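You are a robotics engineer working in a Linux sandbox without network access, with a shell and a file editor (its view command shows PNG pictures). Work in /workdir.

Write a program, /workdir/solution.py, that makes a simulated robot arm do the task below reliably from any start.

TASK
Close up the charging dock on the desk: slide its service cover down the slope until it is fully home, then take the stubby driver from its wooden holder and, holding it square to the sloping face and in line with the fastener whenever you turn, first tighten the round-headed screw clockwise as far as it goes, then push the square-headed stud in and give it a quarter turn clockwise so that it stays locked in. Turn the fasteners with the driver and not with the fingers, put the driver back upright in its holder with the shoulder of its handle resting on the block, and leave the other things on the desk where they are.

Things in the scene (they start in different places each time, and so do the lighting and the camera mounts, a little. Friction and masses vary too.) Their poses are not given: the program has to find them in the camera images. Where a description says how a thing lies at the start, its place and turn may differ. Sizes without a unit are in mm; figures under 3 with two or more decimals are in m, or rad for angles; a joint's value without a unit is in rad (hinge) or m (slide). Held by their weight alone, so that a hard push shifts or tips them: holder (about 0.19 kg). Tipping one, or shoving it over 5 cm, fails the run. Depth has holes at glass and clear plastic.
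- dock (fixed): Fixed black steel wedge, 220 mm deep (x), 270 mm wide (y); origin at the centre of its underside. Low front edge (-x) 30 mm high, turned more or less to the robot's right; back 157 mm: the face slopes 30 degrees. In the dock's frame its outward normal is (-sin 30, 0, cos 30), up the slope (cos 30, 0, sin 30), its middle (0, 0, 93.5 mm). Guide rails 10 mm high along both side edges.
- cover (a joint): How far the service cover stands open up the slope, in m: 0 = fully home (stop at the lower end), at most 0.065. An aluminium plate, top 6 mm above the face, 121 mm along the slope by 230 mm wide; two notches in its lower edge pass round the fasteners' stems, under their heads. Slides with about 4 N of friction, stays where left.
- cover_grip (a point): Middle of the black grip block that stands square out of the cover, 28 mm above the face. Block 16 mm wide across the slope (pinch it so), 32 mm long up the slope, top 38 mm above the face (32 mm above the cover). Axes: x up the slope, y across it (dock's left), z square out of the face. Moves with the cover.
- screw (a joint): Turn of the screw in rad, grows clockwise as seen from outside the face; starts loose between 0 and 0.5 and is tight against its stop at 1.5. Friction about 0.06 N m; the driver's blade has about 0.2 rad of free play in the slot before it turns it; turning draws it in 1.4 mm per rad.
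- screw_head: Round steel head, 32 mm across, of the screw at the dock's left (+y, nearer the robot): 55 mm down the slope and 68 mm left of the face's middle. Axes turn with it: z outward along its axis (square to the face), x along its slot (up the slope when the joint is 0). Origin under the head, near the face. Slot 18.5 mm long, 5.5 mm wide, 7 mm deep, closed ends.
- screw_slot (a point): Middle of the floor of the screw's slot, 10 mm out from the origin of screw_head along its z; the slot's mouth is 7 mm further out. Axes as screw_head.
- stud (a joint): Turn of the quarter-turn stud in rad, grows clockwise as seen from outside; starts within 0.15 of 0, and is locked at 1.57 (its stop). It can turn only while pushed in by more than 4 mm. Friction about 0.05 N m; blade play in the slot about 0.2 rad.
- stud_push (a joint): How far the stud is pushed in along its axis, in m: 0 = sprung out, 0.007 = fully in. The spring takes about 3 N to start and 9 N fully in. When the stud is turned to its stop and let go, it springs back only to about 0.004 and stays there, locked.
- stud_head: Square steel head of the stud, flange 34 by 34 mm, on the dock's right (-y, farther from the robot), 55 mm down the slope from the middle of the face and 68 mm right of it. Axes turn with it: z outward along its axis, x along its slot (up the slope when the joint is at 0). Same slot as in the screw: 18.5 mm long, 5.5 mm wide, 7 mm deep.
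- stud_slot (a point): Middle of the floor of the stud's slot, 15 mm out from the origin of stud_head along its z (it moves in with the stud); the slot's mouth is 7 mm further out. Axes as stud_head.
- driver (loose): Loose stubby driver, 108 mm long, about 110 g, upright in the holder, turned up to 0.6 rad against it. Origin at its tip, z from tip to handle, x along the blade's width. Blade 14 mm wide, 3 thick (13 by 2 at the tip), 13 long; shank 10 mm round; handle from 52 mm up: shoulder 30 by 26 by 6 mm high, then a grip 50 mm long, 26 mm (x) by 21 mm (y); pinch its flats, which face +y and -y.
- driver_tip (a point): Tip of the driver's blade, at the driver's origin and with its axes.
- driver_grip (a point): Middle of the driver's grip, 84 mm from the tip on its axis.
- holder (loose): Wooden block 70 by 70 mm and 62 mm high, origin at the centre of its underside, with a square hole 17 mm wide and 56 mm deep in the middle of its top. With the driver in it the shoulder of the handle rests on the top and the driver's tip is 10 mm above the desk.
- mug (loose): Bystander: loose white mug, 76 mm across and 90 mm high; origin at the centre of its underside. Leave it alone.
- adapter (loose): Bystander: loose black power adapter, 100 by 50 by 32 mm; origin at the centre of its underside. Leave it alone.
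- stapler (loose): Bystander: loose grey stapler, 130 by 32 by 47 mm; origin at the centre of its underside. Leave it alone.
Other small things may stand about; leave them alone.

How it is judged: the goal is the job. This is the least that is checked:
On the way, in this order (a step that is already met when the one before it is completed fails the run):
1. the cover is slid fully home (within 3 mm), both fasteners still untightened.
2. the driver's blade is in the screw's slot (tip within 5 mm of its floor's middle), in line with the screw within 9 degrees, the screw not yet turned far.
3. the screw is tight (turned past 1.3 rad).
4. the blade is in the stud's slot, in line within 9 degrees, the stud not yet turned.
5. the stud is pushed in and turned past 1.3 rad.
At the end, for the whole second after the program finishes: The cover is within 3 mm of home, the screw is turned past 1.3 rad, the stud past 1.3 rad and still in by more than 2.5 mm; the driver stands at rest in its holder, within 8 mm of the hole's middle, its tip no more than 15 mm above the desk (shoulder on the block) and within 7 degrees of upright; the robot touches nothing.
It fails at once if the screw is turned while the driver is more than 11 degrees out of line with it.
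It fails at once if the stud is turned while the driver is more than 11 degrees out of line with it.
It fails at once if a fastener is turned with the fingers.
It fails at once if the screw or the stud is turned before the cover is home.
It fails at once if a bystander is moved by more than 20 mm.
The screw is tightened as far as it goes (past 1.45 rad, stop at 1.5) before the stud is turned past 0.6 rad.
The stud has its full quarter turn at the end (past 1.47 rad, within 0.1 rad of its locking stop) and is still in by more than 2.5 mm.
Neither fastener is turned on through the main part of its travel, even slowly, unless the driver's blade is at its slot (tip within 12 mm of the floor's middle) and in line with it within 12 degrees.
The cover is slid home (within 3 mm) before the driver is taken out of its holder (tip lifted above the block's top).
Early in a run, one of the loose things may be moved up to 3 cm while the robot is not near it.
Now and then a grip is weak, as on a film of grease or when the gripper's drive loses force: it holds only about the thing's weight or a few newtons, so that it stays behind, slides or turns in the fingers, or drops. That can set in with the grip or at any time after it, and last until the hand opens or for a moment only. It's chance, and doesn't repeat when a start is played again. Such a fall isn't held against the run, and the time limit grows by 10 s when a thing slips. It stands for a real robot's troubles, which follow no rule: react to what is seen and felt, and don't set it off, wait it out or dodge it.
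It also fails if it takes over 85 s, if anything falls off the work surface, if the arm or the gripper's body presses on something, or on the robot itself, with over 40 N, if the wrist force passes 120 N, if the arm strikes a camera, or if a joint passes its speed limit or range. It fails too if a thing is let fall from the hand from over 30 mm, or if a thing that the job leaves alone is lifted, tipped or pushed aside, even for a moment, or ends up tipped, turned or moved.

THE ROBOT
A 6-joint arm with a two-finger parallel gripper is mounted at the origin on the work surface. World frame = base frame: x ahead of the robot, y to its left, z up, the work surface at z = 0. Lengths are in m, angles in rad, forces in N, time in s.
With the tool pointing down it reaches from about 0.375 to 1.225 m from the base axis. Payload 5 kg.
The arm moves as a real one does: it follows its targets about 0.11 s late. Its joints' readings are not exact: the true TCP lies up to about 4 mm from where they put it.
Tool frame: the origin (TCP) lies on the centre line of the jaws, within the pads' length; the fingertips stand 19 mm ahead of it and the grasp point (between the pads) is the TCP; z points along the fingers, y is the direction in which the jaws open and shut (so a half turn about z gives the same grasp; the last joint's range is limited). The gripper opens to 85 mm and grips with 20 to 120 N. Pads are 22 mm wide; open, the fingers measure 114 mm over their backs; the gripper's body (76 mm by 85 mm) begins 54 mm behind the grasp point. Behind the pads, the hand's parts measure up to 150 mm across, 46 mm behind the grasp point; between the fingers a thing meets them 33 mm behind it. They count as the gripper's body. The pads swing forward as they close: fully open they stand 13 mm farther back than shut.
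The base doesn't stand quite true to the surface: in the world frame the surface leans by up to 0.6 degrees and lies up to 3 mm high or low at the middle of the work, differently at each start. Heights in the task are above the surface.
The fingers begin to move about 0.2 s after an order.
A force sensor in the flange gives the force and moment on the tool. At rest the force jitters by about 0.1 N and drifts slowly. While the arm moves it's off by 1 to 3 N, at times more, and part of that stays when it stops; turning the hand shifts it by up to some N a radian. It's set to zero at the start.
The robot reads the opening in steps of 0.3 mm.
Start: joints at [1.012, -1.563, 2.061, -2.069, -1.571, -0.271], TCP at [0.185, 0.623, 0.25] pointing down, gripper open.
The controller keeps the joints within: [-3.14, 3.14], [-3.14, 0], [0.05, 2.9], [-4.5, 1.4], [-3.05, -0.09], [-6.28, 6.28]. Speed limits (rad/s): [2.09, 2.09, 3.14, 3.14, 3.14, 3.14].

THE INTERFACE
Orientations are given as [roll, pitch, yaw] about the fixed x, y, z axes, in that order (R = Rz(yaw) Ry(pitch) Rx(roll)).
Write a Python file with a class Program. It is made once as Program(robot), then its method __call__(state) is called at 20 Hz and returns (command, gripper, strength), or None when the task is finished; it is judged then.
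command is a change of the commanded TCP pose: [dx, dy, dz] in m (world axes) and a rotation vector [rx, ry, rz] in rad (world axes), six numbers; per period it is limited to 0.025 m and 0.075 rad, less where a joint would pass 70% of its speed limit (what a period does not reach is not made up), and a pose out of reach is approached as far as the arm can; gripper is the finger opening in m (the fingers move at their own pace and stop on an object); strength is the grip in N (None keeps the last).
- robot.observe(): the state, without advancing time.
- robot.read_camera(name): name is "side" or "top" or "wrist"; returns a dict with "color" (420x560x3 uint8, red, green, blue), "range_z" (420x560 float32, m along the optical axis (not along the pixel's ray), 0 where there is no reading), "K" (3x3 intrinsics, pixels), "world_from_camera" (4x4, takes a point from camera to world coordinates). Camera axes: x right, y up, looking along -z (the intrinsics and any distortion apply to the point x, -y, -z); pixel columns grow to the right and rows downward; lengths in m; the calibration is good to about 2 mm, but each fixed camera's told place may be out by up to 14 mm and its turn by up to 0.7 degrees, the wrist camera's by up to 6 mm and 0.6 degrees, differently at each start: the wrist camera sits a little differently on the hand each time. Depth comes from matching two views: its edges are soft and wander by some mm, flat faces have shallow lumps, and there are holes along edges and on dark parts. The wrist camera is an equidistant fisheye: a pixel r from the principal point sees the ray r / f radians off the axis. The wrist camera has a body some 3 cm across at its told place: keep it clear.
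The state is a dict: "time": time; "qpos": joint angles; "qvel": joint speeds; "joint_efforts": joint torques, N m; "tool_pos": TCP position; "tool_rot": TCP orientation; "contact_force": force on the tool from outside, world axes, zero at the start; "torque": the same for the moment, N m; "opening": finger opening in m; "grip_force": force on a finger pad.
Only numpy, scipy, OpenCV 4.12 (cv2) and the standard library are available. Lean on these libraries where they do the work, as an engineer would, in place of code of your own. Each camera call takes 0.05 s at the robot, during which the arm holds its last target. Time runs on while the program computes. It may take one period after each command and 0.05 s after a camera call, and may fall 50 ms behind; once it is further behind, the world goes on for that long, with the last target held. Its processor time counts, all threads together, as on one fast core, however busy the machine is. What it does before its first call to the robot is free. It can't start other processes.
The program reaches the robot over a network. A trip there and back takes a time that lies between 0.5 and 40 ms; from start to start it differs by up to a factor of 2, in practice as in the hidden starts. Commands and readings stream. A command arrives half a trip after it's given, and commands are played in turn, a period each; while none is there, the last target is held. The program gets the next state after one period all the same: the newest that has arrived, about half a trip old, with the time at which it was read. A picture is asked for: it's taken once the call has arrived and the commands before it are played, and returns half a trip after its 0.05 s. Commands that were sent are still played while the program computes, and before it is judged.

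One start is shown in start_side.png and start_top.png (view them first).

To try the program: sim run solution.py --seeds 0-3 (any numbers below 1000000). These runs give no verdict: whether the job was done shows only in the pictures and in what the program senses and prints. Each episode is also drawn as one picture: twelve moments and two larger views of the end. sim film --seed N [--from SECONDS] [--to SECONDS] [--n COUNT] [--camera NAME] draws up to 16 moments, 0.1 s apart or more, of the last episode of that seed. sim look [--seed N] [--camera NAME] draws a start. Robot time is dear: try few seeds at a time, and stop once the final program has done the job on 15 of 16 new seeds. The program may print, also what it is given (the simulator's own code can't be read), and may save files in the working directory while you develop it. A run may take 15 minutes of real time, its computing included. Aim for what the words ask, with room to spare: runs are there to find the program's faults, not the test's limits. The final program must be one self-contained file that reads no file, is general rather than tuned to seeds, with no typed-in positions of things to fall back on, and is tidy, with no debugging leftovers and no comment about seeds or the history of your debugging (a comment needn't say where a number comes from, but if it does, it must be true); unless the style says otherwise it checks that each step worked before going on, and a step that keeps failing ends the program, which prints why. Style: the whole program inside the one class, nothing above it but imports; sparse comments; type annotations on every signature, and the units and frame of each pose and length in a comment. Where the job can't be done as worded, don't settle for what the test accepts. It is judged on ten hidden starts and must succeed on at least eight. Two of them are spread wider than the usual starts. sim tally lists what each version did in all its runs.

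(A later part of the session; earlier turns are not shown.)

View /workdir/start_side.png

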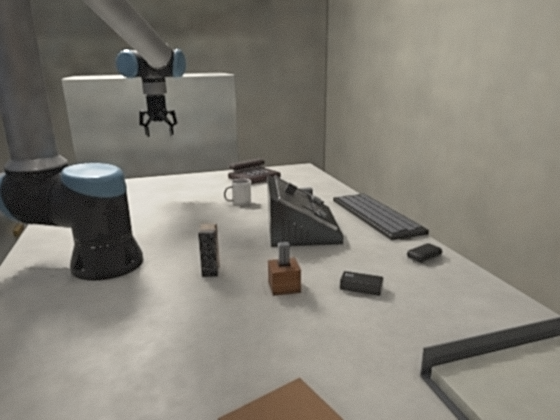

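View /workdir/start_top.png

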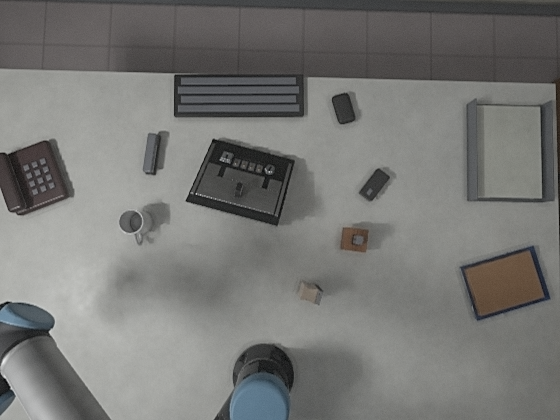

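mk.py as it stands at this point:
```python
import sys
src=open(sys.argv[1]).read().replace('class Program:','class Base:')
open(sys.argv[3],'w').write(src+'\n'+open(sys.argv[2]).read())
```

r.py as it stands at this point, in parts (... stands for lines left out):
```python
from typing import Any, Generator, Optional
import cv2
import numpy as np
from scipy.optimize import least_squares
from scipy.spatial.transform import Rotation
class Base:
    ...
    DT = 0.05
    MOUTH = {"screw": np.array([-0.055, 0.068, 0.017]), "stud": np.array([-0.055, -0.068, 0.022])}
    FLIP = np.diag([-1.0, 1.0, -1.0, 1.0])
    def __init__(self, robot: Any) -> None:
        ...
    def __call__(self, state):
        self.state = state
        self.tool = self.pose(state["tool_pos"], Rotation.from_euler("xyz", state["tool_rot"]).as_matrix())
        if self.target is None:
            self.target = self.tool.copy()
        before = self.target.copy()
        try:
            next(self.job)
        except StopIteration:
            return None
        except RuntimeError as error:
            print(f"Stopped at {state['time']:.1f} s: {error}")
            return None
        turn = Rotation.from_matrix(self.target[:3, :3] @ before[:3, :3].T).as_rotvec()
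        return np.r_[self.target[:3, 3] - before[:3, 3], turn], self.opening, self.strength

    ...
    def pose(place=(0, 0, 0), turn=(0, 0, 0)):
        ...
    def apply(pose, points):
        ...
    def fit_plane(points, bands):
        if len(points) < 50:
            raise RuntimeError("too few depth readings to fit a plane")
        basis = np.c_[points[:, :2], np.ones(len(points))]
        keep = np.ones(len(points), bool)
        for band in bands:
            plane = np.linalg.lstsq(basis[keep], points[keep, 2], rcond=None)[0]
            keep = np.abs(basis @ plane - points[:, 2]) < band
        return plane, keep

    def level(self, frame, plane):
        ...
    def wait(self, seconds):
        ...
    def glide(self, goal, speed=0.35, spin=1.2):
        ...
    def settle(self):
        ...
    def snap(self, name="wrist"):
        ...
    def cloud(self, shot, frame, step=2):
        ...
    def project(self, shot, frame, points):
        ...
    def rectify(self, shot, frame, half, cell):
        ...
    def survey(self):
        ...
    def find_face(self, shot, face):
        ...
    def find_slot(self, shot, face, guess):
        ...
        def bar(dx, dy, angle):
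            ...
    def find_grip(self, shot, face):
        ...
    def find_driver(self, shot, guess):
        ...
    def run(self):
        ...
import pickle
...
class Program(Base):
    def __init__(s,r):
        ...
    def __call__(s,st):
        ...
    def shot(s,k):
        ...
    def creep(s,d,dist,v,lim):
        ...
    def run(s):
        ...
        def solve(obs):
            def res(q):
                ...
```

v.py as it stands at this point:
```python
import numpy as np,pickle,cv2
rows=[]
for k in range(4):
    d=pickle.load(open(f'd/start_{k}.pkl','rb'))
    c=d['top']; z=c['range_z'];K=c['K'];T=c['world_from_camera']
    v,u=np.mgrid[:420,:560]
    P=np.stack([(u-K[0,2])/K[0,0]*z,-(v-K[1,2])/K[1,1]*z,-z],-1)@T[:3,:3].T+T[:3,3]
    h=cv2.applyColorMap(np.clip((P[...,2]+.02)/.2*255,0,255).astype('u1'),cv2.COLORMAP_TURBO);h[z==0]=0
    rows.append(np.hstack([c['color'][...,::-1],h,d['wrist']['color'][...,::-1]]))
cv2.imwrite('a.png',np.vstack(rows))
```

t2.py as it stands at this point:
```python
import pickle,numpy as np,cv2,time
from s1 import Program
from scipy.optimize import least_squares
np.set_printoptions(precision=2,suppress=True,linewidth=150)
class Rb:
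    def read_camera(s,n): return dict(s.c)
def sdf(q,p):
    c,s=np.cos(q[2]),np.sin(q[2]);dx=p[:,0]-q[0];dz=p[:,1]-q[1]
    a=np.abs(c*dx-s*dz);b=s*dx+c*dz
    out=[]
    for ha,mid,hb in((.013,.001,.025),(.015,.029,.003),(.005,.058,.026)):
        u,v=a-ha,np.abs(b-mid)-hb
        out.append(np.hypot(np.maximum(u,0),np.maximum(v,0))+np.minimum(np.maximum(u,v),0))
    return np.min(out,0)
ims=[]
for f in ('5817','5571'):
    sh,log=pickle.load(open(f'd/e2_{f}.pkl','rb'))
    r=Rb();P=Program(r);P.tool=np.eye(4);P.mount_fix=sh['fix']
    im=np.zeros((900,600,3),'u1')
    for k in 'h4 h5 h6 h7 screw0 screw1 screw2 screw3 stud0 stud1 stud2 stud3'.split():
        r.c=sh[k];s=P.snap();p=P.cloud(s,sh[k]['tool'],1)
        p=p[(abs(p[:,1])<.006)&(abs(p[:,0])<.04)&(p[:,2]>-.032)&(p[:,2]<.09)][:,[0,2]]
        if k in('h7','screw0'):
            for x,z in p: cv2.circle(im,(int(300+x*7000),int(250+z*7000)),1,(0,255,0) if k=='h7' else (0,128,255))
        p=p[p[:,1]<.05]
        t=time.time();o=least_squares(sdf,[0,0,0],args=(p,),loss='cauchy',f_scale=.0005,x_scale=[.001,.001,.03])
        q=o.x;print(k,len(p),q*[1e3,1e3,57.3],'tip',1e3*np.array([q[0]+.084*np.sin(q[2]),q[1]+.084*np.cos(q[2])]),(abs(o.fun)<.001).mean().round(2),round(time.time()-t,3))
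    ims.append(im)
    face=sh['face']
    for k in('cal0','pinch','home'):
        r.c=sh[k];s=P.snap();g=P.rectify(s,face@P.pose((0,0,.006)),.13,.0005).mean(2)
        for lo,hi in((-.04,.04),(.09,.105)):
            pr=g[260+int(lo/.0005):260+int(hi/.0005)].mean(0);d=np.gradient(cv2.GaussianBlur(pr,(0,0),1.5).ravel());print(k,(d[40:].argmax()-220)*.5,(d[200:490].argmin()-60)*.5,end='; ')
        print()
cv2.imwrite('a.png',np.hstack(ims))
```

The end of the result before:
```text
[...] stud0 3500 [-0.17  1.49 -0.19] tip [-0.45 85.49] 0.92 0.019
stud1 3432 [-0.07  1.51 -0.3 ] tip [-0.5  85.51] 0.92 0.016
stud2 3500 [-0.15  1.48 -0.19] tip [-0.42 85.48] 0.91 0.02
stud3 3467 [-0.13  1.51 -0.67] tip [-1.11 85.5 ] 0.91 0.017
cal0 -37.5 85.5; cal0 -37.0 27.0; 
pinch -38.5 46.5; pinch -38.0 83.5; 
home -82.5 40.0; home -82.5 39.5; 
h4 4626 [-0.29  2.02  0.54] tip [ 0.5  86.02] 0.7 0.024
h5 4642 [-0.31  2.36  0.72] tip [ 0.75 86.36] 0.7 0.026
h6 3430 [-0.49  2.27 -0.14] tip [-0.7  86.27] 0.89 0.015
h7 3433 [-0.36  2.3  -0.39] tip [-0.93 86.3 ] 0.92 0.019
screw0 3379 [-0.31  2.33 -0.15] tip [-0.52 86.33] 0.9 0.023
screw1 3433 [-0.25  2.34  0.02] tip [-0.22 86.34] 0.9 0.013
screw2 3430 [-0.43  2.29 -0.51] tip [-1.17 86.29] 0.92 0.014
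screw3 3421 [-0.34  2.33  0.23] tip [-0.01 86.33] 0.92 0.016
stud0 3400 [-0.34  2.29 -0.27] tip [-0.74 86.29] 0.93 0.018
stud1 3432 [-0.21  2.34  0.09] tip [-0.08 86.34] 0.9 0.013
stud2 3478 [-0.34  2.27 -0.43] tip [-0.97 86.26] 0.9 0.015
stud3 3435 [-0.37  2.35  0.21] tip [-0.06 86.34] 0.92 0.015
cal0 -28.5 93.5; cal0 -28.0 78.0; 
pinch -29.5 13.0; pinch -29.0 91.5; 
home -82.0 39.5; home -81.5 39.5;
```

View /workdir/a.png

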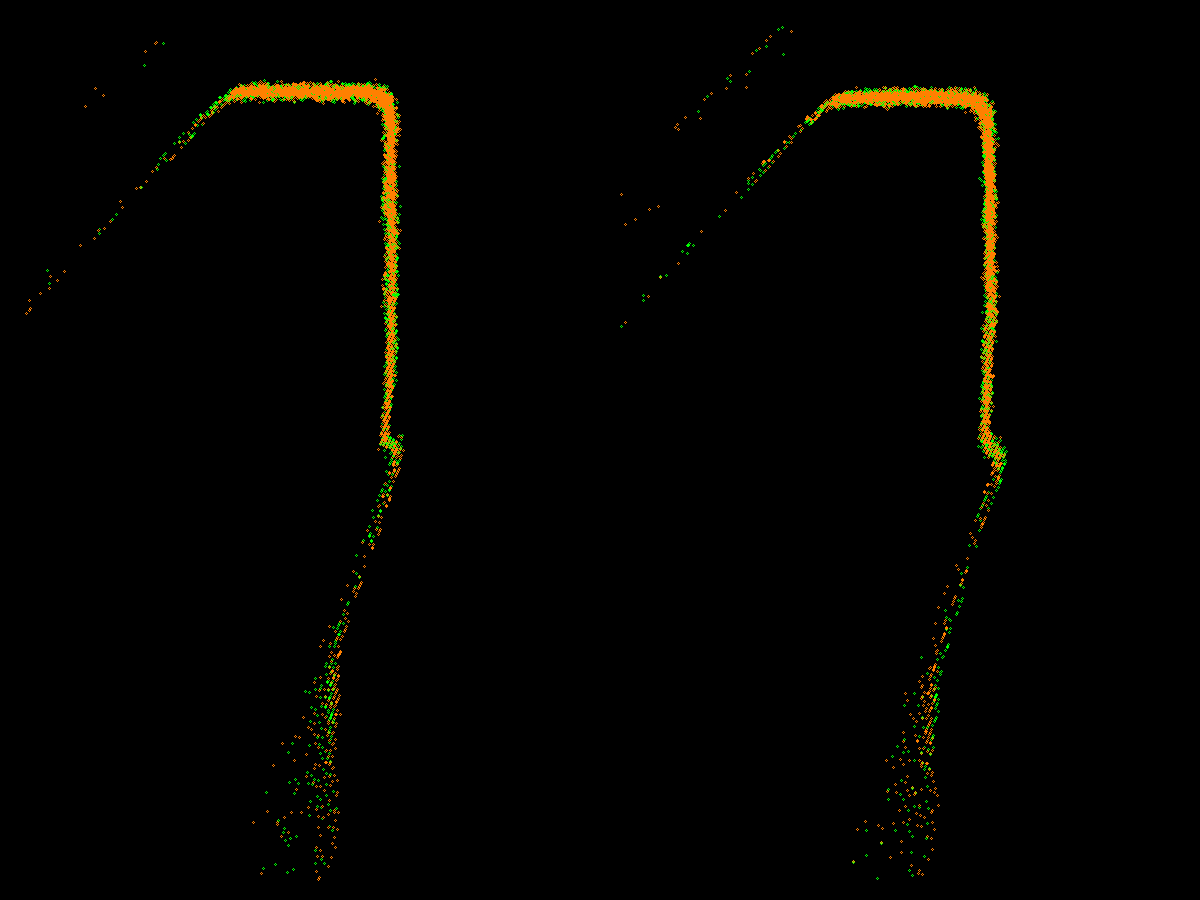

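```bash
cd /workdir; cat > solution.py <<'E'
from typing import Any, Generator, Optional, Sequence

import cv2
import numpy as np
from numpy.typing import ArrayLike
from scipy.optimize import least_squares
from scipy.spatial.transform import Rotation


class Program:
    """Closes the dock's cover, turns both fasteners with the driver and puts the driver back.

    Lengths are in m, angles in rad, forces in N, times in s. A pose is a 4x4 matrix, in the
    world frame unless its comment names another. The face frame lies at the middle of the
    dock's face: x up the slope, y to the dock's left, z outward. Steps are generators that
    yield once per control period.
    """

    Steps = Generator[None, None, Any]
    Shot = dict[str, Any]

    class Slip(Exception):
        """The driver has moved in the fingers or left them."""

    PERIOD = 0.05  # s
    TRIES = 4
    # Middle of each slot's mouth before turning: m, face frame.
    MOUTH = {"screw": np.array([-0.055, 0.068, 0.017]), "stud": np.array([-0.055, -0.068, 0.022])}
    STOP = {"screw": 1.5, "stud": 1.57}  # rad, clockwise
    LEAD = {"screw": 0.0014, "stud": 0.0}  # m inward per rad
    PLAY = 0.23  # rad, blade in slot
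    COVER_TOP = 0.006  # m, face z
    COVER_HOME = -0.082  # m, face x of the closed cover's lower edge
    EDGE_TO_GRIP = 0.080  # m, face x from that edge to the grip block's middle
    HOLDER_TOP = 0.062  # m above the desk
    SEATED_TIP = 0.010  # m above the desk
    DRIVER_LENGTH = 0.108  # m
    GRIP = 0.084  # m from the tip along the driver's z
    # Grip, shoulder and shank as boxes: half x, half y, middle z, half z; m, driver frame.
    DRIVER = np.array([[0.013, 0.0105, 0.083, 0.025], [0.015, 0.013, 0.055, 0.003], [0.005, 0.005, 0.026, 0.026]])
    TRAVEL = 0.19  # m, world z of the lowest carried point between stations
    FACING = np.diag([-1.0, 1.0, -1.0, 1.0])  # half turn about y: the tool looking down on a frame

    def __init__(self, robot: Any) -> None:
        cv2.setNumThreads(1)
        self.robot = robot
        self.state: dict[str, Any] = {}
        self.tool = self.target = self.sent = np.eye(4)  # TCP poses: measured, wanted, last commanded
        self.opening = 0.085  # m
        self.strength = 40.0  # N
        self.rays: dict[str, np.ndarray] = {}  # per pixel, camera frame, at 1 m along the axis
        self.mount = np.eye(4)  # wrist camera pose, tool frame
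        self.mount_fix = np.eye(4)  # true wrist camera pose in its told frame
        self.face = np.eye(4)  # pose of the face frame
        self.holder = np.eye(4)  # pose of the middle of the holder's underside
        self.held: Optional[np.ndarray] = None  # driver pose, tool frame
        self.watching = False
        self.job = self.run()

    def __call__(self, state: dict[str, Any]) -> Optional[tuple[np.ndarray, float, float]]:
        self.tool = self.pose(state["tool_pos"], Rotation.from_euler("xyz", state["tool_rot"]).as_rotvec())
        if not self.state:
            self.target = self.sent = self.tool
        self.state = state
        try:
            if self.watching and not self.grip_firm():
                self.job.throw(self.Slip("the grip has lost its force"))
            else:
                next(self.job)
        except StopIteration:
            return None
        except RuntimeError as error:
            print(f"Stopped at {state['time']:.1f} s: {error}")
            return None
        command = np.r_[self.gap(self.sent, self.target)]
        self.sent = self.target
        return command, self.opening, self.strength

    # The job

    def run(self) -> Steps:
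        self.survey()
        yield from self.calibrate()
        yield from self.close_cover()
        todo = ["screw", "stud"]
        for _ in range(self.TRIES + 1):
            try:
                if todo:
                    yield from self.take_driver()
                while todo:
                    yield from self.fasten(todo[0])
                    todo.pop(0)
            except self.Slip as slip:
                print(f"Slip at {self.state['time']:.1f} s: {slip}")
            self.watching = False
            yield from self.return_driver()
            if not todo:
                print(f"Done at {self.state['time']:.1f} s")
                return
        raise RuntimeError("the driver keeps slipping")

    def calibrate(self) -> Steps:
        """Sees both slots at two turns of the hand, which fixes the camera's mount and the face frame."""
        above = self.face @ self.pose((-0.045, 0, 0.15))
        turned = self.nearest([above @ self.pose(turn=(0, 0, a)) @ self.FACING for a in (1.4, -1.4)])
        views = []
        for goal in (turned, above @ self.FACING):
            yield from self.go(goal)
            for _ in range(self.TRIES):
                shot = self.snap()
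                face = self.find_face(shot)
                if face is not None:
                    break
                yield
            else:
                raise RuntimeError("the wrist camera can't find the two slots")
            self.face = face
            views.append((shot["pose"], np.linalg.inv(shot["pose"]) @ face))
        marks = np.array([*self.MOUTH.values(), (-0.055, 0, 0.12)])  # m, face frame

        def mismatch(q: np.ndarray) -> np.ndarray:
            first, second = (self.apply(told @ self.pose(q[:3], q[3:]) @ seen, marks) for told, seen in views)
            return np.r_[(first - second).ravel() / 0.0004, q[:3] / 0.004, q[3:] / 0.006]

        fit = least_squares(mismatch, np.zeros(6), x_scale=0.001)
        if np.abs(fit.fun).max() > 5:
            raise RuntimeError("the two views of the dock disagree")
        self.mount_fix = self.pose(fit.x[:3], fit.x[3:])
        self.mount = np.linalg.inv(self.tool) @ views[1][0] @ self.mount_fix
        self.face = views[1][0] @ self.mount_fix @ views[1][1]

    def close_cover(self) -> Steps:
        down = -self.face[:3, 0]
        edge = self.find_cover_edge(self.snap())  # m, face x
        self.opening, self.strength = 0.04, 40.0
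        for _ in range(self.TRIES):
            yield from self.go(self.face @ self.pose((edge + self.EDGE_TO_GRIP, 0, 0.07)) @ self.FACING)
            if (yield from self.press(-self.face[:3, 2], 0.035, 0.06, 12.0)):
                raise RuntimeError("the fingers met something above the cover's grip")
            yield from self.pinch()
            if 0.011 < self.state["opening"] < 0.02:
                yield from self.press(down, edge - self.COVER_HOME - 0.003, 0.05, 25.0)
                yield from self.press(down, 0.007, 0.005, 9.0)
                edge = self.find_cover_edge(self.snap())
            yield from self.release(0.04)
            yield from self.glide(self.target @ self.pose((0, 0, -0.04)))
            if edge < self.COVER_HOME + 0.0015:
                return
            yield from self.settle()
            edge = self.find_cover_edge(self.snap())
        raise RuntimeError("the cover won't slide home")

    def take_driver(self) -> Steps:
        driver = yield from self.view_driver()
        if driver is None:
            raise RuntimeError("the driver isn't in its holder")
        self.opening, self.strength = 0.045, 100.0
        grasp = self.nearest([driver @ self.pose((0, 0, self.GRIP + 0.001), (0, 0, a)) @ self.FACING for a in (0, np.pi)])
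        yield from self.go(grasp @ self.pose((0, 0, -0.05)))
        if (yield from self.press(grasp[:3, 2], 0.05, 0.08, 10.0)):
            raise RuntimeError("the fingers met something above the driver")
        yield from self.pinch()
        self.held = self.pose((0, 0, self.GRIP + 0.001)) @ self.FACING
        self.watching = True
        for rise in (0.02, 0.05):
            yield from self.glide(self.target @ self.pose((0, 0, -rise)))
            yield from self.wait(0.1)
            self.check_hold()

    def fasten(self, name: str) -> Steps:
        lookout = self.face @ self.pose(self.MOUTH[name] + (0.04, 0, 0.03)) @ self.for_driver()
        if np.linalg.norm(self.gap(self.target, lookout)[0]) > 0.145:
            yield from self.travel(lookout)
        # Offsets across the slot for successive tries, m.
        for aside in (0.0, 0.0, 0.0012, -0.0012, None):
            yield from self.go(lookout)
            shot = self.check_hold()
            slot = self.find_slot(shot, self.face, name)
            if slot is None:
                continue
            mouth, angle = slot
            if angle > self.STOP[name] - 0.035 and (name == "screw" or mouth[2] < self.MOUTH[name][2] - 0.0028):
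                return
            if aside is not None:
                yield from self.drive(name, self.face @ self.pose(mouth, (0, 0, -angle)) @ self.pose((0, aside, 0)), angle)
        raise RuntimeError(f"the {name} won't turn to its stop")

    def drive(self, name: str, mouth: np.ndarray, angle: float) -> Steps:
        """Puts the blade in the slot with this mouth pose and clockwise angle, turns it and draws back."""
        normal = mouth[:3, 2]
        yield from self.go(mouth @ self.pose((0, 0, 0.004)) @ self.for_driver())
        try:
            self.check_hold()
            reach, force = (0.014, 4.0) if name == "screw" else (0.022, 11.0)
            pressed = yield from self.press(-normal, reach, 0.009, force)
            self.check_hold()
            tip = (np.linalg.inv(mouth) @ self.target @ self.held)[2, 3]  # m, z in the mouth's frame
            height = (np.linalg.inv(self.face) @ mouth)[2, 3]  # m, face z
            entered = tip < -0.005 if name == "screw" else height + tip < 0.010
            if pressed and entered:
                # The screw binds under thrust, so the blade rides just clear of its floor.
                tip += 0.0015 if name == "screw" else -0.0003
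                yield from self.turn(mouth, tip, self.STOP[name] - angle, self.LEAD[name])
        except self.Slip:
            self.watching = False
            yield from self.glide(self.pose(0.03 * normal) @ self.target, 0.05)
            raise
        yield from self.glide(self.pose(0.028 * normal) @ self.target, 0.08)

    def turn(self, mouth: np.ndarray, tip: float, remaining: float, lead: float) -> Steps:
        """Turns clockwise until the stop is felt. tip: m, z in the mouth's frame; lead: m per rad."""

        def at(angle: float) -> np.ndarray:
            sink = lead * np.clip(angle - self.PLAY, 0, remaining)
            return mouth @ self.pose((0, 0, tip - sink), (0, 0, -angle)) @ self.for_driver()

        yield from self.glide(at(0.0))
        start = free = self.state["torque"] @ mouth[:3, 2]  # N m
        angle, tick = 0.0, 0
        while angle < remaining + self.PLAY + 0.35:
            far = angle < remaining + self.PLAY - 0.05
            angle += self.PERIOD * (min(0.2 * (tick + 1), 0.8) if far else 0.3)
            self.target = at(angle)
            yield
            tick += 1
            torque = self.state["torque"] @ mouth[:3, 2]
            if far:
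                free += 0.3 * (torque - free)
            if torque - start > 0.6 or (not far and torque - free > 0.15):
                break
            if tick % 8 == 0:
                self.check_hold()
        yield from self.wait(0.15)
        yield from self.glide(at(angle - 0.1))

    def return_driver(self) -> Steps:
        for _ in range(self.TRIES):
            if self.held is not None:
                yield from self.stow()
            if self.held is None:
                if (yield from self.view_driver()) is not None:
                    return
                yield from self.pick_up_fallen()
        raise RuntimeError("the driver won't go back into its holder")

    def stow(self) -> Steps:
        """Tries once to seat the driver; clears self.held if it is released or lost."""
        if not self.track_driver():
            return
        tip = self.apply(np.linalg.inv(self.holder) @ self.target, self.held[:3, 3])  # m, holder frame
        if np.hypot(*tip[:2]) > 0.008 or tip[2] > self.HOLDER_TOP - 0.003:
            yield from self.travel(self.view_pose(self.holder[:3, 3], self.TRAVEL + self.GRIP, 0.05))
            yield from self.settle()
            self.find_hole(self.snap())
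            # The blade has most room along the hole's diagonals.
            choices = [self.holder @ self.pose(turn=(0, 0, a)) for a in np.arange(0.25, 2, 0.5) * np.pi]
            seat = self.nearest([c @ self.for_driver() for c in choices]) @ self.held
            for height in (0.09, self.HOLDER_TOP + 0.006):
                if not self.track_driver():
                    return
                yield from self.go(seat @ self.pose((0, 0, height)) @ self.for_driver())
            if (yield from self.press(-self.holder[:3, 2], 0.022, 0.035, 5.0)):
                yield from self.glide(self.pose((0, 0, 0.03)) @ self.target)
                return
        if not self.track_driver():
            return
        tip = self.apply(np.linalg.inv(self.holder) @ self.target, self.held[:3, 3])
        if not (yield from self.press(-self.holder[:3, 2], tip[2] - self.SEATED_TIP - 0.003, 0.06, 8.0)):
            yield from self.press(-self.holder[:3, 2], 0.006, 0.008, 2.5)
        yield from self.release(0.045)
        self.held = None
        yield from self.glide(self.target @ self.pose((0, 0, -0.06)))

    def pick_up_fallen(self) -> Steps:
        yield
        raise RuntimeError("the driver has fallen")

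    def view_driver(self) -> Steps:
        """Brings the camera straight above the holder; returns the seated driver's pose, or None."""
        spot = self.holder[:3, 3]
        goal = self.view_pose(spot, 0.18)
        if np.linalg.norm(self.gap(self.target, goal)[0][:2]) > 0.1:
            yield from self.travel(goal)
        for _ in range(3):
            yield from self.go(self.view_pose(spot, 0.18))
            shot = self.snap()
            driver = self.find_seated_driver(shot)
            if driver is None:
                return None
            spot = driver[:3, 3]
            if np.linalg.norm(shot["pose"][:2, 3] - spot[:2]) < 0.008:
                break
        self.holder = driver @ self.pose((0, 0, -self.SEATED_TIP))
        return driver

    # The hand

    def pinch(self) -> Steps:
        self.opening = 0.0
        yield from self.wait(0.35)
        for _ in range(15):
            before = self.state["opening"]
            yield
            if abs(self.state["opening"] - before) < 0.0005 and self.state["opening"] < 0.035:
                break
        yield from self.wait(0.1)

    def release(self, opening: float) -> Steps:
        """opening: m between the pads."""
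        self.opening = opening
        for _ in range(25):
            yield
            if self.state["opening"] > opening - 0.003:
                return
        raise RuntimeError("the fingers won't open")

    def grip_firm(self) -> bool:
        return self.state["opening"] > 0.015 and self.state["grip_force"] > 0.3 * self.strength

    def for_driver(self) -> np.ndarray:
        """Tool pose in the held driver's frame."""
        return np.linalg.inv(self.held)

    def check_hold(self) -> Shot:
        """Raises Slip unless the driver sits in the hand as it was taken; returns the picture used."""
        shot = self.snap()
        seen = self.find_held_driver(shot)
        if seen is None:
            raise self.Slip("the driver isn't in the fingers")
        grip = np.array([0, 0, self.GRIP])
        shift = np.linalg.norm(self.apply(seen, grip) - self.apply(self.held, grip))
        tilt = np.linalg.norm(self.gap(self.held, seen)[1])
        if shift > 0.0025 or tilt > 0.04:
            raise self.Slip(f"the driver has moved {1000 * shift:.1f} mm and {np.degrees(tilt):.1f} degrees in the fingers")
        return shot

    def track_driver(self) -> bool:
        """Updates self.held from a new picture; False if the driver is gone."""
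        self.held = self.find_held_driver(self.snap()) if self.state["opening"] > 0.006 else None
        if self.held is None:
            self.opening = 0.045
        return self.held is not None

    # Motion

    def wait(self, seconds: float) -> Steps:
        for _ in range(round(seconds / self.PERIOD)):
            yield

    def settle(self) -> Steps:
        for i in range(14):
            yield
            if i >= 2 and np.abs(self.state["qvel"]).max() < 0.008:
                return

    def glide(self, goal: np.ndarray, speed: float = 0.35) -> Steps:
        """Straight, eased move to a TCP pose; speed: m/s at the peak."""
        start = self.target
        shift, turn = self.gap(start, goal)
        length, angle = np.linalg.norm(shift), np.linalg.norm(turn)
        seconds = max(1.5 * length / speed, 1.2 * angle, np.sqrt(4 * length), np.sqrt(angle), 0.1)
        for t in np.linspace(0, 1, int(np.ceil(seconds / self.PERIOD)) + 1)[1:]:
            s = t * t * (3 - 2 * t)
            self.target = self.pose(start[:3, 3] + s * shift, s * turn) @ self.pose(turn=self.turn_of(start))
            yield

    def go(self, goal: np.ndarray) -> Steps:
        """Moves to a TCP pose in free space and makes up any motion that the controller cut short."""
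        for _ in range(3):
            yield from self.glide(goal)
            yield from self.settle()
            shift, turn = self.gap(self.tool, goal)
            if np.linalg.norm(shift) < 0.0006 and np.linalg.norm(turn) < 0.004:
                return
            self.target = self.sent = self.tool
        raise RuntimeError("the arm can't reach its goal")

    def travel(self, goal: np.ndarray) -> Steps:
        """Rises and crosses the desk to a place above a TCP pose."""
        height = self.TRAVEL + (0.02 if self.held is None else self.GRIP)  # m, world z of the TCP
        for pose in (self.target, goal):
            yield from self.glide(self.pose((0, 0, max(height - pose[2, 3], 0))) @ pose)

    def press(self, direction: np.ndarray, distance: float, speed: float, limit: float) -> Steps:
        """Moves along a world direction (m, m/s) until it is resisted by limit N; returns whether it was."""
        start, rest = self.target, self.state["contact_force"]
        count = int(np.ceil(max(distance, 0) / (speed * self.PERIOD)))
        for i in range(1, count + 6):
            self.target = self.pose(direction * max(distance, 0) * min(i / max(count, 1), 1)) @ start
            yield
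            if (rest - self.state["contact_force"]) @ direction > limit:
                reached = (self.tool[:3, 3] - start[:3, 3]) @ direction
                self.target = self.pose(direction * reached) @ start
                yield from self.wait(0.2)
                return True
        return False

    def nearest(self, poses: Sequence[np.ndarray]) -> np.ndarray:
        """The TCP pose that needs the least turn of the hand."""
        return min(poses, key=lambda pose: np.linalg.norm(self.gap(self.target, pose)[1]))

    def view_pose(self, spot: np.ndarray, height: float, ahead: Optional[float] = None) -> np.ndarray:
        """Downward TCP pose at a world height (m) with the camera, or a point ahead m along tool x, over a world spot."""
        eye = self.mount[:2, 3] if ahead is None else (ahead, 0.0)  # m, tool frame
        yaw = np.arctan2(-self.target[1, 0], -self.target[0, 0])
        poses = [self.pose((*spot[:2], height), (0, 0, yaw + a)) @ self.FACING @ self.pose((-eye[0], -eye[1], 0))
                 for a in np.arange(-6, 6) * np.pi / 6]
        return self.nearest([pose for pose in poses if np.hypot(*pose[:2, 3]) > 0.41] or poses)

    # Seeing

    def snap(self, name: str = "wrist") -> Shot:
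        """A picture, with "pose" (of the camera) and "points" (m, camera frame) added."""
        shot = dict(self.robot.read_camera(name))
        if name not in self.rays:
            K = shot["K"]
            rows, cols = np.indices(shot["range_z"].shape)
            x, y = (cols - K[0, 2]) / K[0, 0], (K[1, 2] - rows) / K[1, 1]
            r = np.hypot(x, y) + 1e-9
            stretch = np.tan(r) / r if name == "wrist" else 1.0
            self.rays[name] = np.dstack([x * stretch, y * stretch, -np.ones_like(x)]).astype(np.float32)
        shot["pose"] = shot["world_from_camera"] @ (self.mount_fix if name == "wrist" else np.eye(4))
        shot["points"] = self.rays[name] * shot["range_z"][..., None]
        return shot

    def cloud(self, shot: Shot, frame: np.ndarray, step: int = 2) -> np.ndarray:
        """Every step-th depth reading: m, in the given frame."""
        points = shot["points"][::step, ::step][shot["range_z"][::step, ::step] > 0]
        return self.apply(np.linalg.inv(frame) @ shot["pose"], points)

    def rectify(self, shot: Shot, frame: np.ndarray, half: tuple[float, float], cell: float) -> np.ndarray:
        """Wrist colours on a frame's xy plane, columns along x; half extents and cell size in m."""
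        nx, ny = round(half[0] / cell), round(half[1] / cell)
        y, x = np.mgrid[-ny:ny + 1, -nx:nx + 1] * cell
        q = self.apply(np.linalg.inv(shot["pose"]) @ frame, np.dstack([x, y, np.zeros_like(x)]))
        r = np.hypot(q[..., 0], q[..., 1]) + 1e-12
        s = np.arctan2(r, -q[..., 2]) / r
        K = shot["K"]
        pixels = np.dstack([K[0, 2] + K[0, 0] * q[..., 0] * s, K[1, 2] - K[1, 1] * q[..., 1] * s])
        return cv2.remap(shot["color"], pixels.astype(np.float32), None, cv2.INTER_CUBIC).astype(np.float32)

    def survey(self) -> None:
        """Rough poses of the face and the holder from the top camera."""
        for _ in range(self.TRIES):
            shot = self.snap("top")
            points, seen = self.apply(shot["pose"], shot["points"]), shot["range_z"] > 0
            sample = points[::5, ::5][seen[::5, ::5]]
            desk, _ = self.fit_plane(sample[np.abs(sample[:, 2]) < 0.04], (0.015, 0.008, 0.005, 0.005))
            points[..., 2] -= points[..., :2] @ desk[:2] + desk[2]
            raised = seen & (points[..., 2] > 0.025) & (points[..., 2] < 0.2)
            _, labels, stats, _ = cv2.connectedComponentsWithStats(raised.astype(np.uint8))
            hsv = cv2.cvtColor(shot["color"], cv2.COLOR_RGB2HSV)
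            wood = (hsv[..., 0] > 2) & (hsv[..., 0] < 22) & (hsv[..., 1] > 60) & seen
            docks = []
            for label in np.flatnonzero(stats[1:, cv2.CC_STAT_AREA] > 1500) + 1:
                blob = points[labels == label]
                plane, flat = self.fit_plane(blob, (0.03, 0.02, 0.01, 0.01))
                middle, size, _ = cv2.minAreaRect(blob[flat, :2].astype(np.float32))
                if abs(np.arctan(np.hypot(*plane[:2])) - np.pi / 6) < 0.1 and min(size) > 0.17:
                    turn = Rotation.from_euler("yz", [-np.pi / 6, np.arctan2(plane[1], plane[0])])
                    docks.append(self.pose((*middle, 0.0935), turn.as_rotvec()))
            # The holder: a wooden top at its height around a handle that stands above it.
            top = (wood & (np.abs(points[..., 2] - self.HOLDER_TOP) < 0.012)).astype(np.float32)
            handle = (seen & (points[..., 2] > 0.085) & (points[..., 2] < 0.135)).astype(np.float32)
            score = cv2.blur(top, (23, 23)) * (cv2.blur(handle, (15, 15)) > 0.04)
            _, best, _, (col, row) = cv2.minMaxLoc(score)
            if len(docks) == 1 and best > 0.15:
                near = np.s_[max(row - 16, 0):row + 17, max(col - 16, 0):col + 17]
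                self.face, self.holder = docks[0], self.pose((*points[near][top[near] > 0, :2].mean(0), 0))
                return
        raise RuntimeError("the top camera can't find the dock and the holder")

    def find_face(self, shot: Shot) -> Optional[np.ndarray]:
        """Pose of the face frame from the face's plane and the two slots."""
        p = self.cloud(shot, self.face)
        p = p[(np.abs(p[:, 0]) < 0.11) & (np.abs(p[:, 1]) < 0.095) & (np.abs(p[:, 2]) < 0.03)]
        plane, _ = self.fit_plane(p[(p[:, 0] > 0.015) & (p[:, 0] < 0.06)], (0.008, 0.003, 0.002))
        basis = np.c_[p[:, :2], np.ones(len(p))]
        for _ in range(3):
            off = p[:, 2] - basis @ plane
            bare = (np.abs(off + self.COVER_TOP) < 0.002) & (np.abs(p[:, 0] + 0.055) > 0.03)
            use = bare | (np.abs(off) < 0.002)
            plane = np.linalg.lstsq(basis[use], (p[:, 2] + self.COVER_TOP * bare)[use], rcond=None)[0]
        face = self.level(self.face, plane - (0, 0, self.COVER_TOP))
        screw, stud = (self.find_slot(shot, face, name) for name in self.MOUTH)
        if screw is None or stud is None:
            return None
        across, middle = screw[0] - stud[0], (screw[0] + stud[0]) / 2
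        if abs(np.hypot(*across[:2]) - 0.136) > 0.003:
            return None
        return face @ self.pose((*middle[:2], 0), (0, 0, np.arctan2(-across[0], across[1]))) @ self.pose((0.055, 0, 0))

    def find_slot(self, shot: Shot, face: np.ndarray, name: str) -> Optional[tuple[np.ndarray, float]]:
        """Middle of a slot's mouth (m, in the given face frame) and its clockwise angle from up the slope."""
        p = self.cloud(shot, face, 1)
        middle = self.MOUTH[name][:2]
        p = p[(p[:, 2] > 0.0125) & (p[:, 2] < 0.026)]
        for radius in (0.04, 0.028, 0.026, 0.013):
            head = p[np.hypot(*(p[:, :2] - middle).T) < radius]
            if len(head) < 80:
                return None
            middle = head[:, :2].mean(0)
        frame = face @ self.pose((*middle, np.percentile(head[:, 2], 65)))
        grey = self.rectify(shot, frame, (0.018, 0.018), 0.0003).mean(2)
        slot = self.fit_rectangle(grey, 0.0003, (0.00925, 0.00275), np.arange(-1.8, 0.35, 0.15))
        if slot is None:
            return None
        return self.apply(np.linalg.inv(face) @ frame, np.r_[slot[:2], 0]), -slot[2]

    def find_cover_edge(self, shot: Shot) -> float:
        """Face x (m) of the cover's lower edge: the step up in height, refined by the step in brightness."""
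        p = self.cloud(shot, self.face)
        p = p[(np.abs(p[:, 1]) < 0.045) & (np.abs(p[:, 0] + 0.05) < 0.055) & (np.abs(p[:, 2]) < 0.01)]
        p = p[np.argsort(p[:, 0])]
        if len(p) < 200:
            raise RuntimeError("the cover's edge can't be seen")
        rough = p[np.argmin(np.cumsum(np.sign(p[:, 2] - 0.0048))), 0]
        cell = 0.0003  # m
        strip = self.rectify(shot, self.face @ self.pose((rough, 0, self.COVER_TOP)), (0.006, 0.045), cell)
        rise = np.gradient(cv2.GaussianBlur(strip.mean(2), (0, 0), 2).mean(0))
        return float(rough + (rise.argmax() - len(rise) // 2) * cell)

    def find_desk(self, shot: Shot, spot: np.ndarray) -> np.ndarray:
        """Pose of a frame on the desk under a world spot."""
        frame = self.pose((*spot[:2], 0))
        p = self.cloud(shot, frame, 3)
        p = p[(np.hypot(p[:, 0], p[:, 1]) < 0.25) & (np.abs(p[:, 2]) < 0.025)]
        return self.level(frame, self.fit_plane(p, (0.008, 0.004, 0.002))[0])

    def find_seated_driver(self, shot: Shot) -> Optional[np.ndarray]:
        """Pose of the driver if it stands fully down in the holder."""
        desk = self.find_desk(shot, self.holder[:3, 3])
        p = self.cloud(shot, desk)
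        p = p[np.hypot(p[:, 0], p[:, 1]) < 0.11]
        top = p[np.abs(p[:, 2] - self.SEATED_TIP - self.DRIVER_LENGTH) < 0.003]
        block = p[np.abs(p[:, 2] - self.HOLDER_TOP) < 0.002]
        if min(len(top), len(block)) < 60:
            return None
        # Of all that is as high as the handle, take the part with most of the block around it.
        seed = max(top[::len(top) // 40], key=lambda q: np.sum(np.hypot(*(block[:, :2] - q[:2]).T) < 0.04))
        top = top[np.hypot(*(top[:, :2] - seed[:2]).T) < 0.034]
        frame = desk @ self.pose(np.median(top, 0))
        rgb = self.rectify(shot, frame, (0.024, 0.024), 0.0004)
        warmth = (rgb[..., 0] - rgb[..., 2]) / (rgb.sum(2) + 30)
        handle = self.fit_rectangle(warmth, 0.0004, (0.013, 0.0105), np.arange(0, np.pi, 0.15), 0.3)
        if handle is None:
            return None
        return frame @ self.pose((*handle[:2], -self.DRIVER_LENGTH), (0, 0, handle[2]))

    def find_hole(self, shot: Shot) -> None:
        """Updates the holder's pose from its empty hole."""
        desk = self.find_desk(shot, self.holder[:3, 3])
        p = self.cloud(shot, desk)
        block = p[(np.hypot(p[:, 0], p[:, 1]) < 0.07) & (np.abs(p[:, 2] - self.HOLDER_TOP) < 0.003)]
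        if len(block) < 100:
            raise RuntimeError("the holder can't be seen")
        frame = desk @ self.pose(np.median(block, 0))
        red = self.rectify(shot, frame, (0.024, 0.024), 0.0004)[..., 0]
        hole = self.fit_rectangle(red, 0.0004, (0.0085, 0.0085), np.arange(0, np.pi / 2, 0.15))
        if hole is None:
            raise RuntimeError("the holder's hole can't be seen")
        self.holder = frame @ self.pose((*hole[:2], -self.HOLDER_TOP), (0, 0, hole[2]))

    def find_held_driver(self, shot: Shot) -> Optional[np.ndarray]:
        """Driver pose, tool frame: it can only slide and swing between the pads."""
        p = self.cloud(shot, shot["pose"] @ np.linalg.inv(self.mount))
        p = p[(np.abs(p[:, 1]) < 0.006) & (np.abs(p[:, 0]) < 0.05) & (p[:, 2] > -0.032) & (p[:, 2] < 0.055)]
        if len(p) < 100:
            return None
        p = p[::1 + len(p) // 500] * (1, 0, 1)
        grip = self.pose((0, 0, self.GRIP))

        def moved(q: np.ndarray) -> np.ndarray:
            middle = (self.held @ grip)[:3, 3]
            return self.pose(middle + (q[0], 0, q[1]), (0, q[2], 0)) @ self.pose(-middle) @ self.held

        def misfit(q: np.ndarray) -> np.ndarray:
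            return self.driver_distance(self.apply(np.linalg.inv(moved(q)), p))

        best, share = None, 0.5
        for guess in ((0, 0, 0), (0, 0.015, 0), (0, 0, 0.45), (0, 0, -0.4), (0, 0.03, 0), (0, 0.015, 0.45)):
            rough = least_squares(misfit, guess, loss="soft_l1", f_scale=0.002, x_scale=(1e-3, 1e-3, 0.03), max_nfev=8)
            fit = least_squares(misfit, rough.x, loss="cauchy", f_scale=0.0005, x_scale=(1e-3, 1e-3, 0.03), max_nfev=8)
            if np.mean(np.abs(fit.fun) < 0.0012) > share:
                best, share = moved(fit.x), np.mean(np.abs(fit.fun) < 0.0012)
            if share > 0.7:
                break
        return best

    # Geometry

    def driver_distance(self, points: np.ndarray) -> np.ndarray:
        """Signed distance (m) to the driver's surface of points in its frame."""
        d = np.abs(points[:, None] - self.DRIVER[:, 2:3] * (0, 0, 1)) - self.DRIVER[:, [0, 1, 3]]
        return (np.linalg.norm(np.maximum(d, 0), axis=2) + np.minimum(d.max(2), 0)).min(1)

    @staticmethod
    def fit_rectangle(image: np.ndarray, cell: float, half: tuple[float, float], angles: np.ndarray,
                      least: float = 0.55) -> Optional[np.ndarray]:
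        """x, y (m from the image's middle) and angle of a dark rectangle with these half sides (m)."""
        rim = 0.003  # m of surround that is compared too
        n = round(np.hypot(half[0] + rim, half[1] + rim) / cell)
        y, x = np.mgrid[-n:n + 1, -n:n + 1] * cell

        def inside(x: np.ndarray, y: np.ndarray, angle: float, grow: float = 0.0) -> np.ndarray:
            along, across = x * np.cos(angle) + y * np.sin(angle), y * np.cos(angle) - x * np.sin(angle)
            return ((1 + np.tanh((half[0] + grow - np.abs(along)) / 0.0007))
                    * (1 + np.tanh((half[1] + grow - np.abs(across)) / 0.0007)) / 4)

        matches = []
        for angle in angles:
            zone = inside(x, y, angle, rim) > 0.5
            shape = inside(x, y, angle)
            template = (zone * (shape[zone].mean() - shape)).astype(np.float32)
            _, score, _, corner = cv2.minMaxLoc(cv2.matchTemplate(image, template, cv2.TM_CCORR))
            matches.append((score, angle, corner))
        _, angle, (col, row) = max(matches)
        zone = inside(x, y, angle, rim) > 0.5
        patch, x, y = image[row:row + 2 * n + 1, col:col + 2 * n + 1][zone], x[zone], y[zone]
        core = inside(x, y, angle) > 0.5
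        dark, light = np.median(patch[core]), np.median(patch[~core])
        if light <= dark:
            return None
        darkness = np.clip((light - patch) / (light - dark), 0, 1)
        fit = least_squares(lambda q: inside(x - q[0], y - q[1], q[2]) - darkness, (0, 0, angle),
                            method="lm", x_scale=(1e-3, 1e-3, 0.1), xtol=1e-4)
        if 1 - fit.fun.var() / darkness.var() < least:
            return None
        return np.r_[(np.array([col, row]) + n - len(image) // 2) * cell + fit.x[:2], fit.x[2]]

    @staticmethod
    def fit_plane(points: np.ndarray, bands: Sequence[float]) -> tuple[np.ndarray, np.ndarray]:
        """(a, b, c) of z = a x + b y + c in the points' frame, and its inliers; bands in m."""
        if len(points) < 50:
            raise RuntimeError("too few depth readings to fit a plane")
        basis = np.c_[points[:, :2], np.ones(len(points))]
        keep = np.ones(len(points), bool)
        for band in bands:
            plane = np.linalg.lstsq(basis[keep], points[keep, 2], rcond=None)[0]
            keep = np.abs(basis @ plane - points[:, 2]) < band
        return plane, keep

    def level(self, frame: np.ndarray, plane: np.ndarray) -> np.ndarray:
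        """The frame laid onto a nearly parallel plane that is given in it."""
        return frame @ self.pose((0, 0, plane[2]), (np.arctan(plane[1]), -np.arctan(plane[0]), 0))

    @staticmethod
    def pose(place: ArrayLike = (0, 0, 0), turn: ArrayLike = (0, 0, 0)) -> np.ndarray:
        """place: m; turn: rotation vector, rad; both in the parent frame."""
        pose = np.eye(4)
        pose[:3, :3], pose[:3, 3] = Rotation.from_rotvec(turn).as_matrix(), place
        return pose

    @staticmethod
    def turn_of(pose: np.ndarray) -> np.ndarray:
        return Rotation.from_matrix(pose[:3, :3]).as_rotvec()

    def gap(self, start: np.ndarray, goal: np.ndarray) -> tuple[np.ndarray, np.ndarray]:
        """Shift (m) and rotation vector (rad) from one pose to another, in their parent's axes."""
        return goal[:3, 3] - start[:3, 3], self.turn_of(goal[:3, :3] @ start[:3, :3].T)

    @staticmethod
    def apply(pose: np.ndarray, points: np.ndarray) -> np.ndarray:
        return points @ pose[:3, :3].T + pose[:3, 3]
E
cat > dbg.py <<'E'
import pickle, os, inspect
np.set_printoptions(precision=4,suppress=True,linewidth=150)
class Program(Base):
    def __init__(s,r):
        s.shots=[];s.log=[];s.key=None;s.notes=[];super().__init__(r)
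    def where(s):
        g=s.job;n=[]
        while g is not None and hasattr(g,'gi_code'): n.append(g.gi_code.co_name);g=g.gi_yieldfrom
        return '/'.join(n[1:])
    def say(s,*a): s.notes.append('%.1f '%s.state['time']+' '.join(str(x) for x in a))
    def __call__(s,st):
        try: o=super().__call__(st)
        except Exception:
            import traceback;print(traceback.format_exc());o=None
        if s.key is None: s.key='%d_%d'%(s.face[0,3]*1e3,abs(s.face[1,3])*1e3)
        s.log.append((st,s.target.copy(),s.where()))
        if o is None:
            pickle.dump((s.shots,s.log,s.notes,dict(face=s.face,mount=s.mount,fix=s.mount_fix,holder=s.holder)),open(f'd/r_{s.key}.pkl','wb'))
            print('key',s.key,'|',' | '.join(n for n in s.notes if '#' not in n))
        return o
    def snap(s,name='wrist'):
        c=super().snap(name);d={a:b for a,b in c.items() if a!='points'}
        d.update(t=s.state['time'],by=inspect.currentframe().f_back.f_code.co_name,held=s.held,holder=s.holder,face=s.face,name=name);s.shots.append(d);return c
    def find_slot(s,c,f,n):
        o=super().find_slot(c,f,n);s.say('#'*(s.held is None and o is not None)+n,None if o is None else '%.3f h%.1f'%(o[1],o[0][2]*1e3));return o
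    def find_cover_edge(s,c):
        o=super().find_cover_edge(c);s.say('edge %.1f'%(o*1e3));return o
    def find_held_driver(s,c):
        o=super().find_held_driver(c);s.say('#held',None if o is None else (s.apply(o,np.array([0,0,.084]))*1e3,np.degrees(np.arctan2(-o[0,2],-o[2,2])).round(1)));return o
    def find_seated_driver(s,c):
        o=super().find_seated_driver(c);s.say('seated',None if o is None else (np.linalg.inv(s.holder)@o)[:3,3].round(4)*1e3);return o
    def press(s,d,dist,v,lim):
        p=s.target[:3,3].copy();o=yield from super().press(d,dist,v,lim);s.say('#press',o,round(dist*1e3,1),round((s.target[:3,3]-p)@d*1e3,1));return o
E
cat > go.sh <<'E'
python3 mk.py solution.py ${2:-dbg.py} r.py; sim run r.py --seeds $1 | grep -v drawn
E
cat > t3.py <<'E'
import pickle,numpy as np,time
from solution import Program
np.set_printoptions(precision=4,suppress=True,linewidth=150)
class Rb:
    def read_camera(s,n): return dict(s.c)
for k in range(4):
    r=Rb();P=Program(r);r.c=pickle.load(open(f'd/start_{k}.pkl','rb'))['top'];P.survey();print(P.face[:3,3],P.holder[:3,3])
for f in ('5817','5571'):
    sh,log=pickle.load(open(f'd/e2_{f}.pkl','rb'))
    r=Rb();P=Program(r);P.mount_fix=sh['fix'];P.face=sh['face'];P.mount=np.linalg.inv(sh['h7']['tool'])@sh['h7']['told']@sh['fix'];P.holder=sh['dr']
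    def S(k): r.c=sh[k];return P.snap()
    for k in('cal1.4','cal0'): t=time.process_time();print((np.linalg.inv(P.face)@P.find_face(S(k)))[:3,3],time.process_time()-t)
    print([P.find_cover_edge(S(k)) for k in('cal0','pinch','home')])
    for k in('h1','h2'): d=P.find_seated_driver(S(k));print(d[:3,3],np.arctan2(d[1,0],d[0,0]))
    P.find_hole(S('h7'));d=P.holder;print(d[:3,3],np.arctan2(d[1,0],d[0,0]))
    P.held=P.pose((0,0,.085))@P.FACING
    for k in('h5','h6','screw2'): t=time.process_time();print(P.find_held_driver(S(k))[:3,3],time.process_time()-t)
    for k in('screw0','screw3','stud0','stud3'): print(P.find_slot(S(k),P.face,k[:-1]))
E
OPENBLAS_NUM_THREADS=1 python3 t3.py
```

```text
[0.5312 0.0206 0.0935] [ 0.4686 -0.2726  0.    ]
[0.5578 0.0375 0.0935] [ 0.5327 -0.2581  0.    ]
[0.5817 0.0344 0.0935] [ 0.4834 -0.4092  0.    ]
[0.5571 0.1438 0.0935] [ 0.3518 -0.3217  0.    ]
[-0. -0. -0.] 0.21394892600000015
[-0.0001  0.0001 -0.0001] 0.16863786000000003
[-0.03758383524734184, -0.03847109435022725, -0.08248844961603961]
[ 0.4767 -0.4186  0.0117] 2.7267061652361697
[ 0.4763 -0.4195  0.0117] 2.729165987189068
[ 0.4758 -0.4178  0.0017] 0.1909088444264715
Traceback (most recent call last):
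  File "/workdir/t3.py", line 17, in <module>
    for k in('h5','h6','screw2'): t=time.process_time();print(P.find_held_driver(S(k))[:3,3],time.process_time()-t)
                                                              ~~~~~~~~~~~~~~~~~~~~~~~~^^^^^^
TypeError: 'NoneType' object is not subscriptable
```

```bash
cd /workdir; python3 - <<'E'
s=open('solution.py').read()
s=s.replace('''        p = self.cloud(shot, shot["pose"] @ np.linalg.inv(self.mount))
        p = p[(np.abs(p[:, 1]) < 0.006) & (np.abs(p[:, 0]) < 0.05) & (p[:, 2] > -0.032) & (p[:, 2] < 0.055)]
''','''        tool = shot["pose"] @ np.linalg.inv(self.mount)
        p = self.cloud(shot, tool)
        p = p[(np.abs(p[:, 1]) < 0.006) & (np.abs(p[:, 0]) < 0.05) & (p[:, 2] > -0.032) & (p[:, 2] < 0.055)]
        p = p[self.apply(np.linalg.inv(self.holder) @ tool, p)[:, 2] > self.HOLDER_TOP + 0.003]
''')
open('solution.py','w').write(s)
E
sed -i "s/P.holder=sh\['dr'\]/P.holder=sh['dr']@P.pose((0,0,-.01))/" t3.py; OPENBLAS_NUM_THREADS=1 python3 t3.py | tail -n +5
```

```text
[-0. -0. -0.] 0.21848186400000003
[-0.0001  0.0001 -0.0001] 0.161269161
[-0.03758383524734184, -0.03847109435022725, -0.08248844961603961]
[ 0.4767 -0.4186  0.0117] 2.7267061560503594
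[ 0.4763 -0.4195  0.0117] 2.7291660369127824
[ 0.4758 -0.4178  0.0017] 0.1909088449196182
[-0.0006  0.      0.0855] 0.013604626000000009
[0.0004 0.     0.0854] 0.01277047600000003
[-0.0009  0.      0.0856] 0.01410563499999995
(array([-0.0554,  0.0679,  0.0166]), np.float64(0.4780827068713845))
(array([-0.0558,  0.0679,  0.0161]), np.float64(0.8769855300481271))
(array([-0.0551, -0.0676,  0.0217]), np.float64(0.13759670361197768))
(array([-0.0553, -0.0675,  0.0178]), np.float64(1.5656453183777572))
[-0.     -0.0002 -0.    ] 0.15211151999999983
[ 0.0001 -0.      0.    ] 0.14244493900000021
[-0.02853074548107632, -0.029269195256975918, -0.08205782780486091]
[ 0.3606 -0.3363  0.0124] 3.1076655017932966
[ 0.3607 -0.3369  0.0125] 3.113094854497201
[ 0.3599 -0.3352  0.0025] 1.5029589867749942
[-0.0001  0.      0.0863] 0.01314006199999973
[-0.0006  0.      0.0863] 0.016488575999999977
[-0.0008  0.      0.0863] 0.013143874999999916
(array([-0.0552,  0.0677,  0.0168]), np.float64(0.27225684023311314))
(array([-0.0553,  0.0678,  0.0162]), np.float64(0.8501998422703909))
(array([-0.055 , -0.0681,  0.0218]), np.float64(-8.782693627290818e-14))
(array([-0.055 , -0.0678,  0.018 ]), np.float64(1.5680181825381148))
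```

```bash
cd /workdir; python3 - <<'E'
s=open('solution.py').read()
s=s.replace("inside(x - q[0], y - q[1], q[2]) - darkness, (0, 0, angle),","inside(x - q[0], y - q[1], angle + q[2]) - darkness, np.zeros(3),").replace("+ fit.x[:2], fit.x[2]]","+ fit.x[:2], angle + fit.x[2]]")
open('solution.py','w').write(s)
E
bash go.sh 2-5
```

```text
seed 2: stopped at 67.67 s: the program stopped with an error, or used up its computing time (67.67 s, 1.39 s of it while the program computed)
  peaks (forces smoothed over 0.04 s; joint_speed as a share of its limit): {'wrist_N': 27.33, 'joint_speed': 0.39}
  printed:
    Traceback (most recent call last):
      File "/workdir/r.py", line 685, in __call__
        pickle.dump((s.shots,s.log,s.notes,dict(face=s.face,mount=s.mount,fix=s.mount_fix,holder=s.holder)),open(f'd/r_{s.key}.pkl','wb'))
        ~~~~~~~~~~~^^^^^^^^^^^^^^^^^^^^^^^^^^^^^^^^^^^^^^^^^^^^^^^^^^^^^^^^^^^^^^^^^^^^^^^^^^^^^^^^^^^^^^^^^^^^^^^^^^^^^^^^^^^^^^^^^^^^^^^
    OSError: [Errno 27] File too large
    Slip at 17.5 s: the grip has lost its force
    Slip at 27.8 s: the grip has lost its force
    Stopped at 67.6 s: the screw won't turn to its stop
seed 3: ran (50.48 s, 1.26 s of it while the program computed)
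  peaks (forces smoothed over 0.04 s; joint_speed as a share of its limit): {'wrist_N': 23.36, 'joint_speed': 0.39}
  printed:
    Stopped at 48.8 s: the screw won't turn to its stop
    key 531_20 | 5.9 edge -31.7 | 10.4 edge -81.8 | 13.8 seated [-0.1 10.3  8.4] | 14.3 seated [-0.2 10.7  8.4] | 20.4 screw 0.241 h16.9 | 27.5 screw 0.813 h16.3 | 34.5 screw 0.856 h16.3 | 41.7 screw 0.848 h16.3 | 48.8 screw 0.866 h16.3
seed 4: ran (54.85 s, 1.2 s of it while the program computed)
  peaks (forces smoothed over 0.04 s; joint_speed as a share of its limit): {'wrist_N': 19.24, 'joint_speed': 0.39}
  printed:
    Slip at 17.6 s: the grip has lost its force
    Stopped at 53.4 s: the screw won't turn to its stop
    key 592_68 | 6.0 edge -34.2 | 10.5 edge -82.5 | 14.1 seated [11.8 -6.6  7.3] | 14.7 seated [12.8 -7.   7.4] | 20.4 seated [ 0.2 -0.4 10.1] | 20.8 seated [-0.1 -0.  10. ] | 27.2 screw 0.243 h17.0 | 34.6 screw 0.859 h16.3 | 41.8 screw 0.881 h16.2 | 46.6 screw 0.870 h16.2 | 53.4 screw 0.874 h16.2
seed 5: ran (54.29 s, 1.16 s of it while the program computed)
  peaks (forces smoothed over 0.04 s; joint_speed as a share of its limit): {'wrist_N': 26.92, 'joint_speed': 0.45}
  printed:
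    Stopped at 52.8 s: the screw won't turn to its stop
    key 588_103 | 5.8 edge -24.9 | 10.7 edge -82.6 | 15.3 seated [ 2.2 -7.4  3.8] | 23.1 screw 0.118 h17.0 | 31.0 screw 1.015 h15.9 | 38.2 screw 0.997 h16.0 | 45.6 screw 0.983 h16.0 | 52.8 screw 0.985 h15.9
4 run
```

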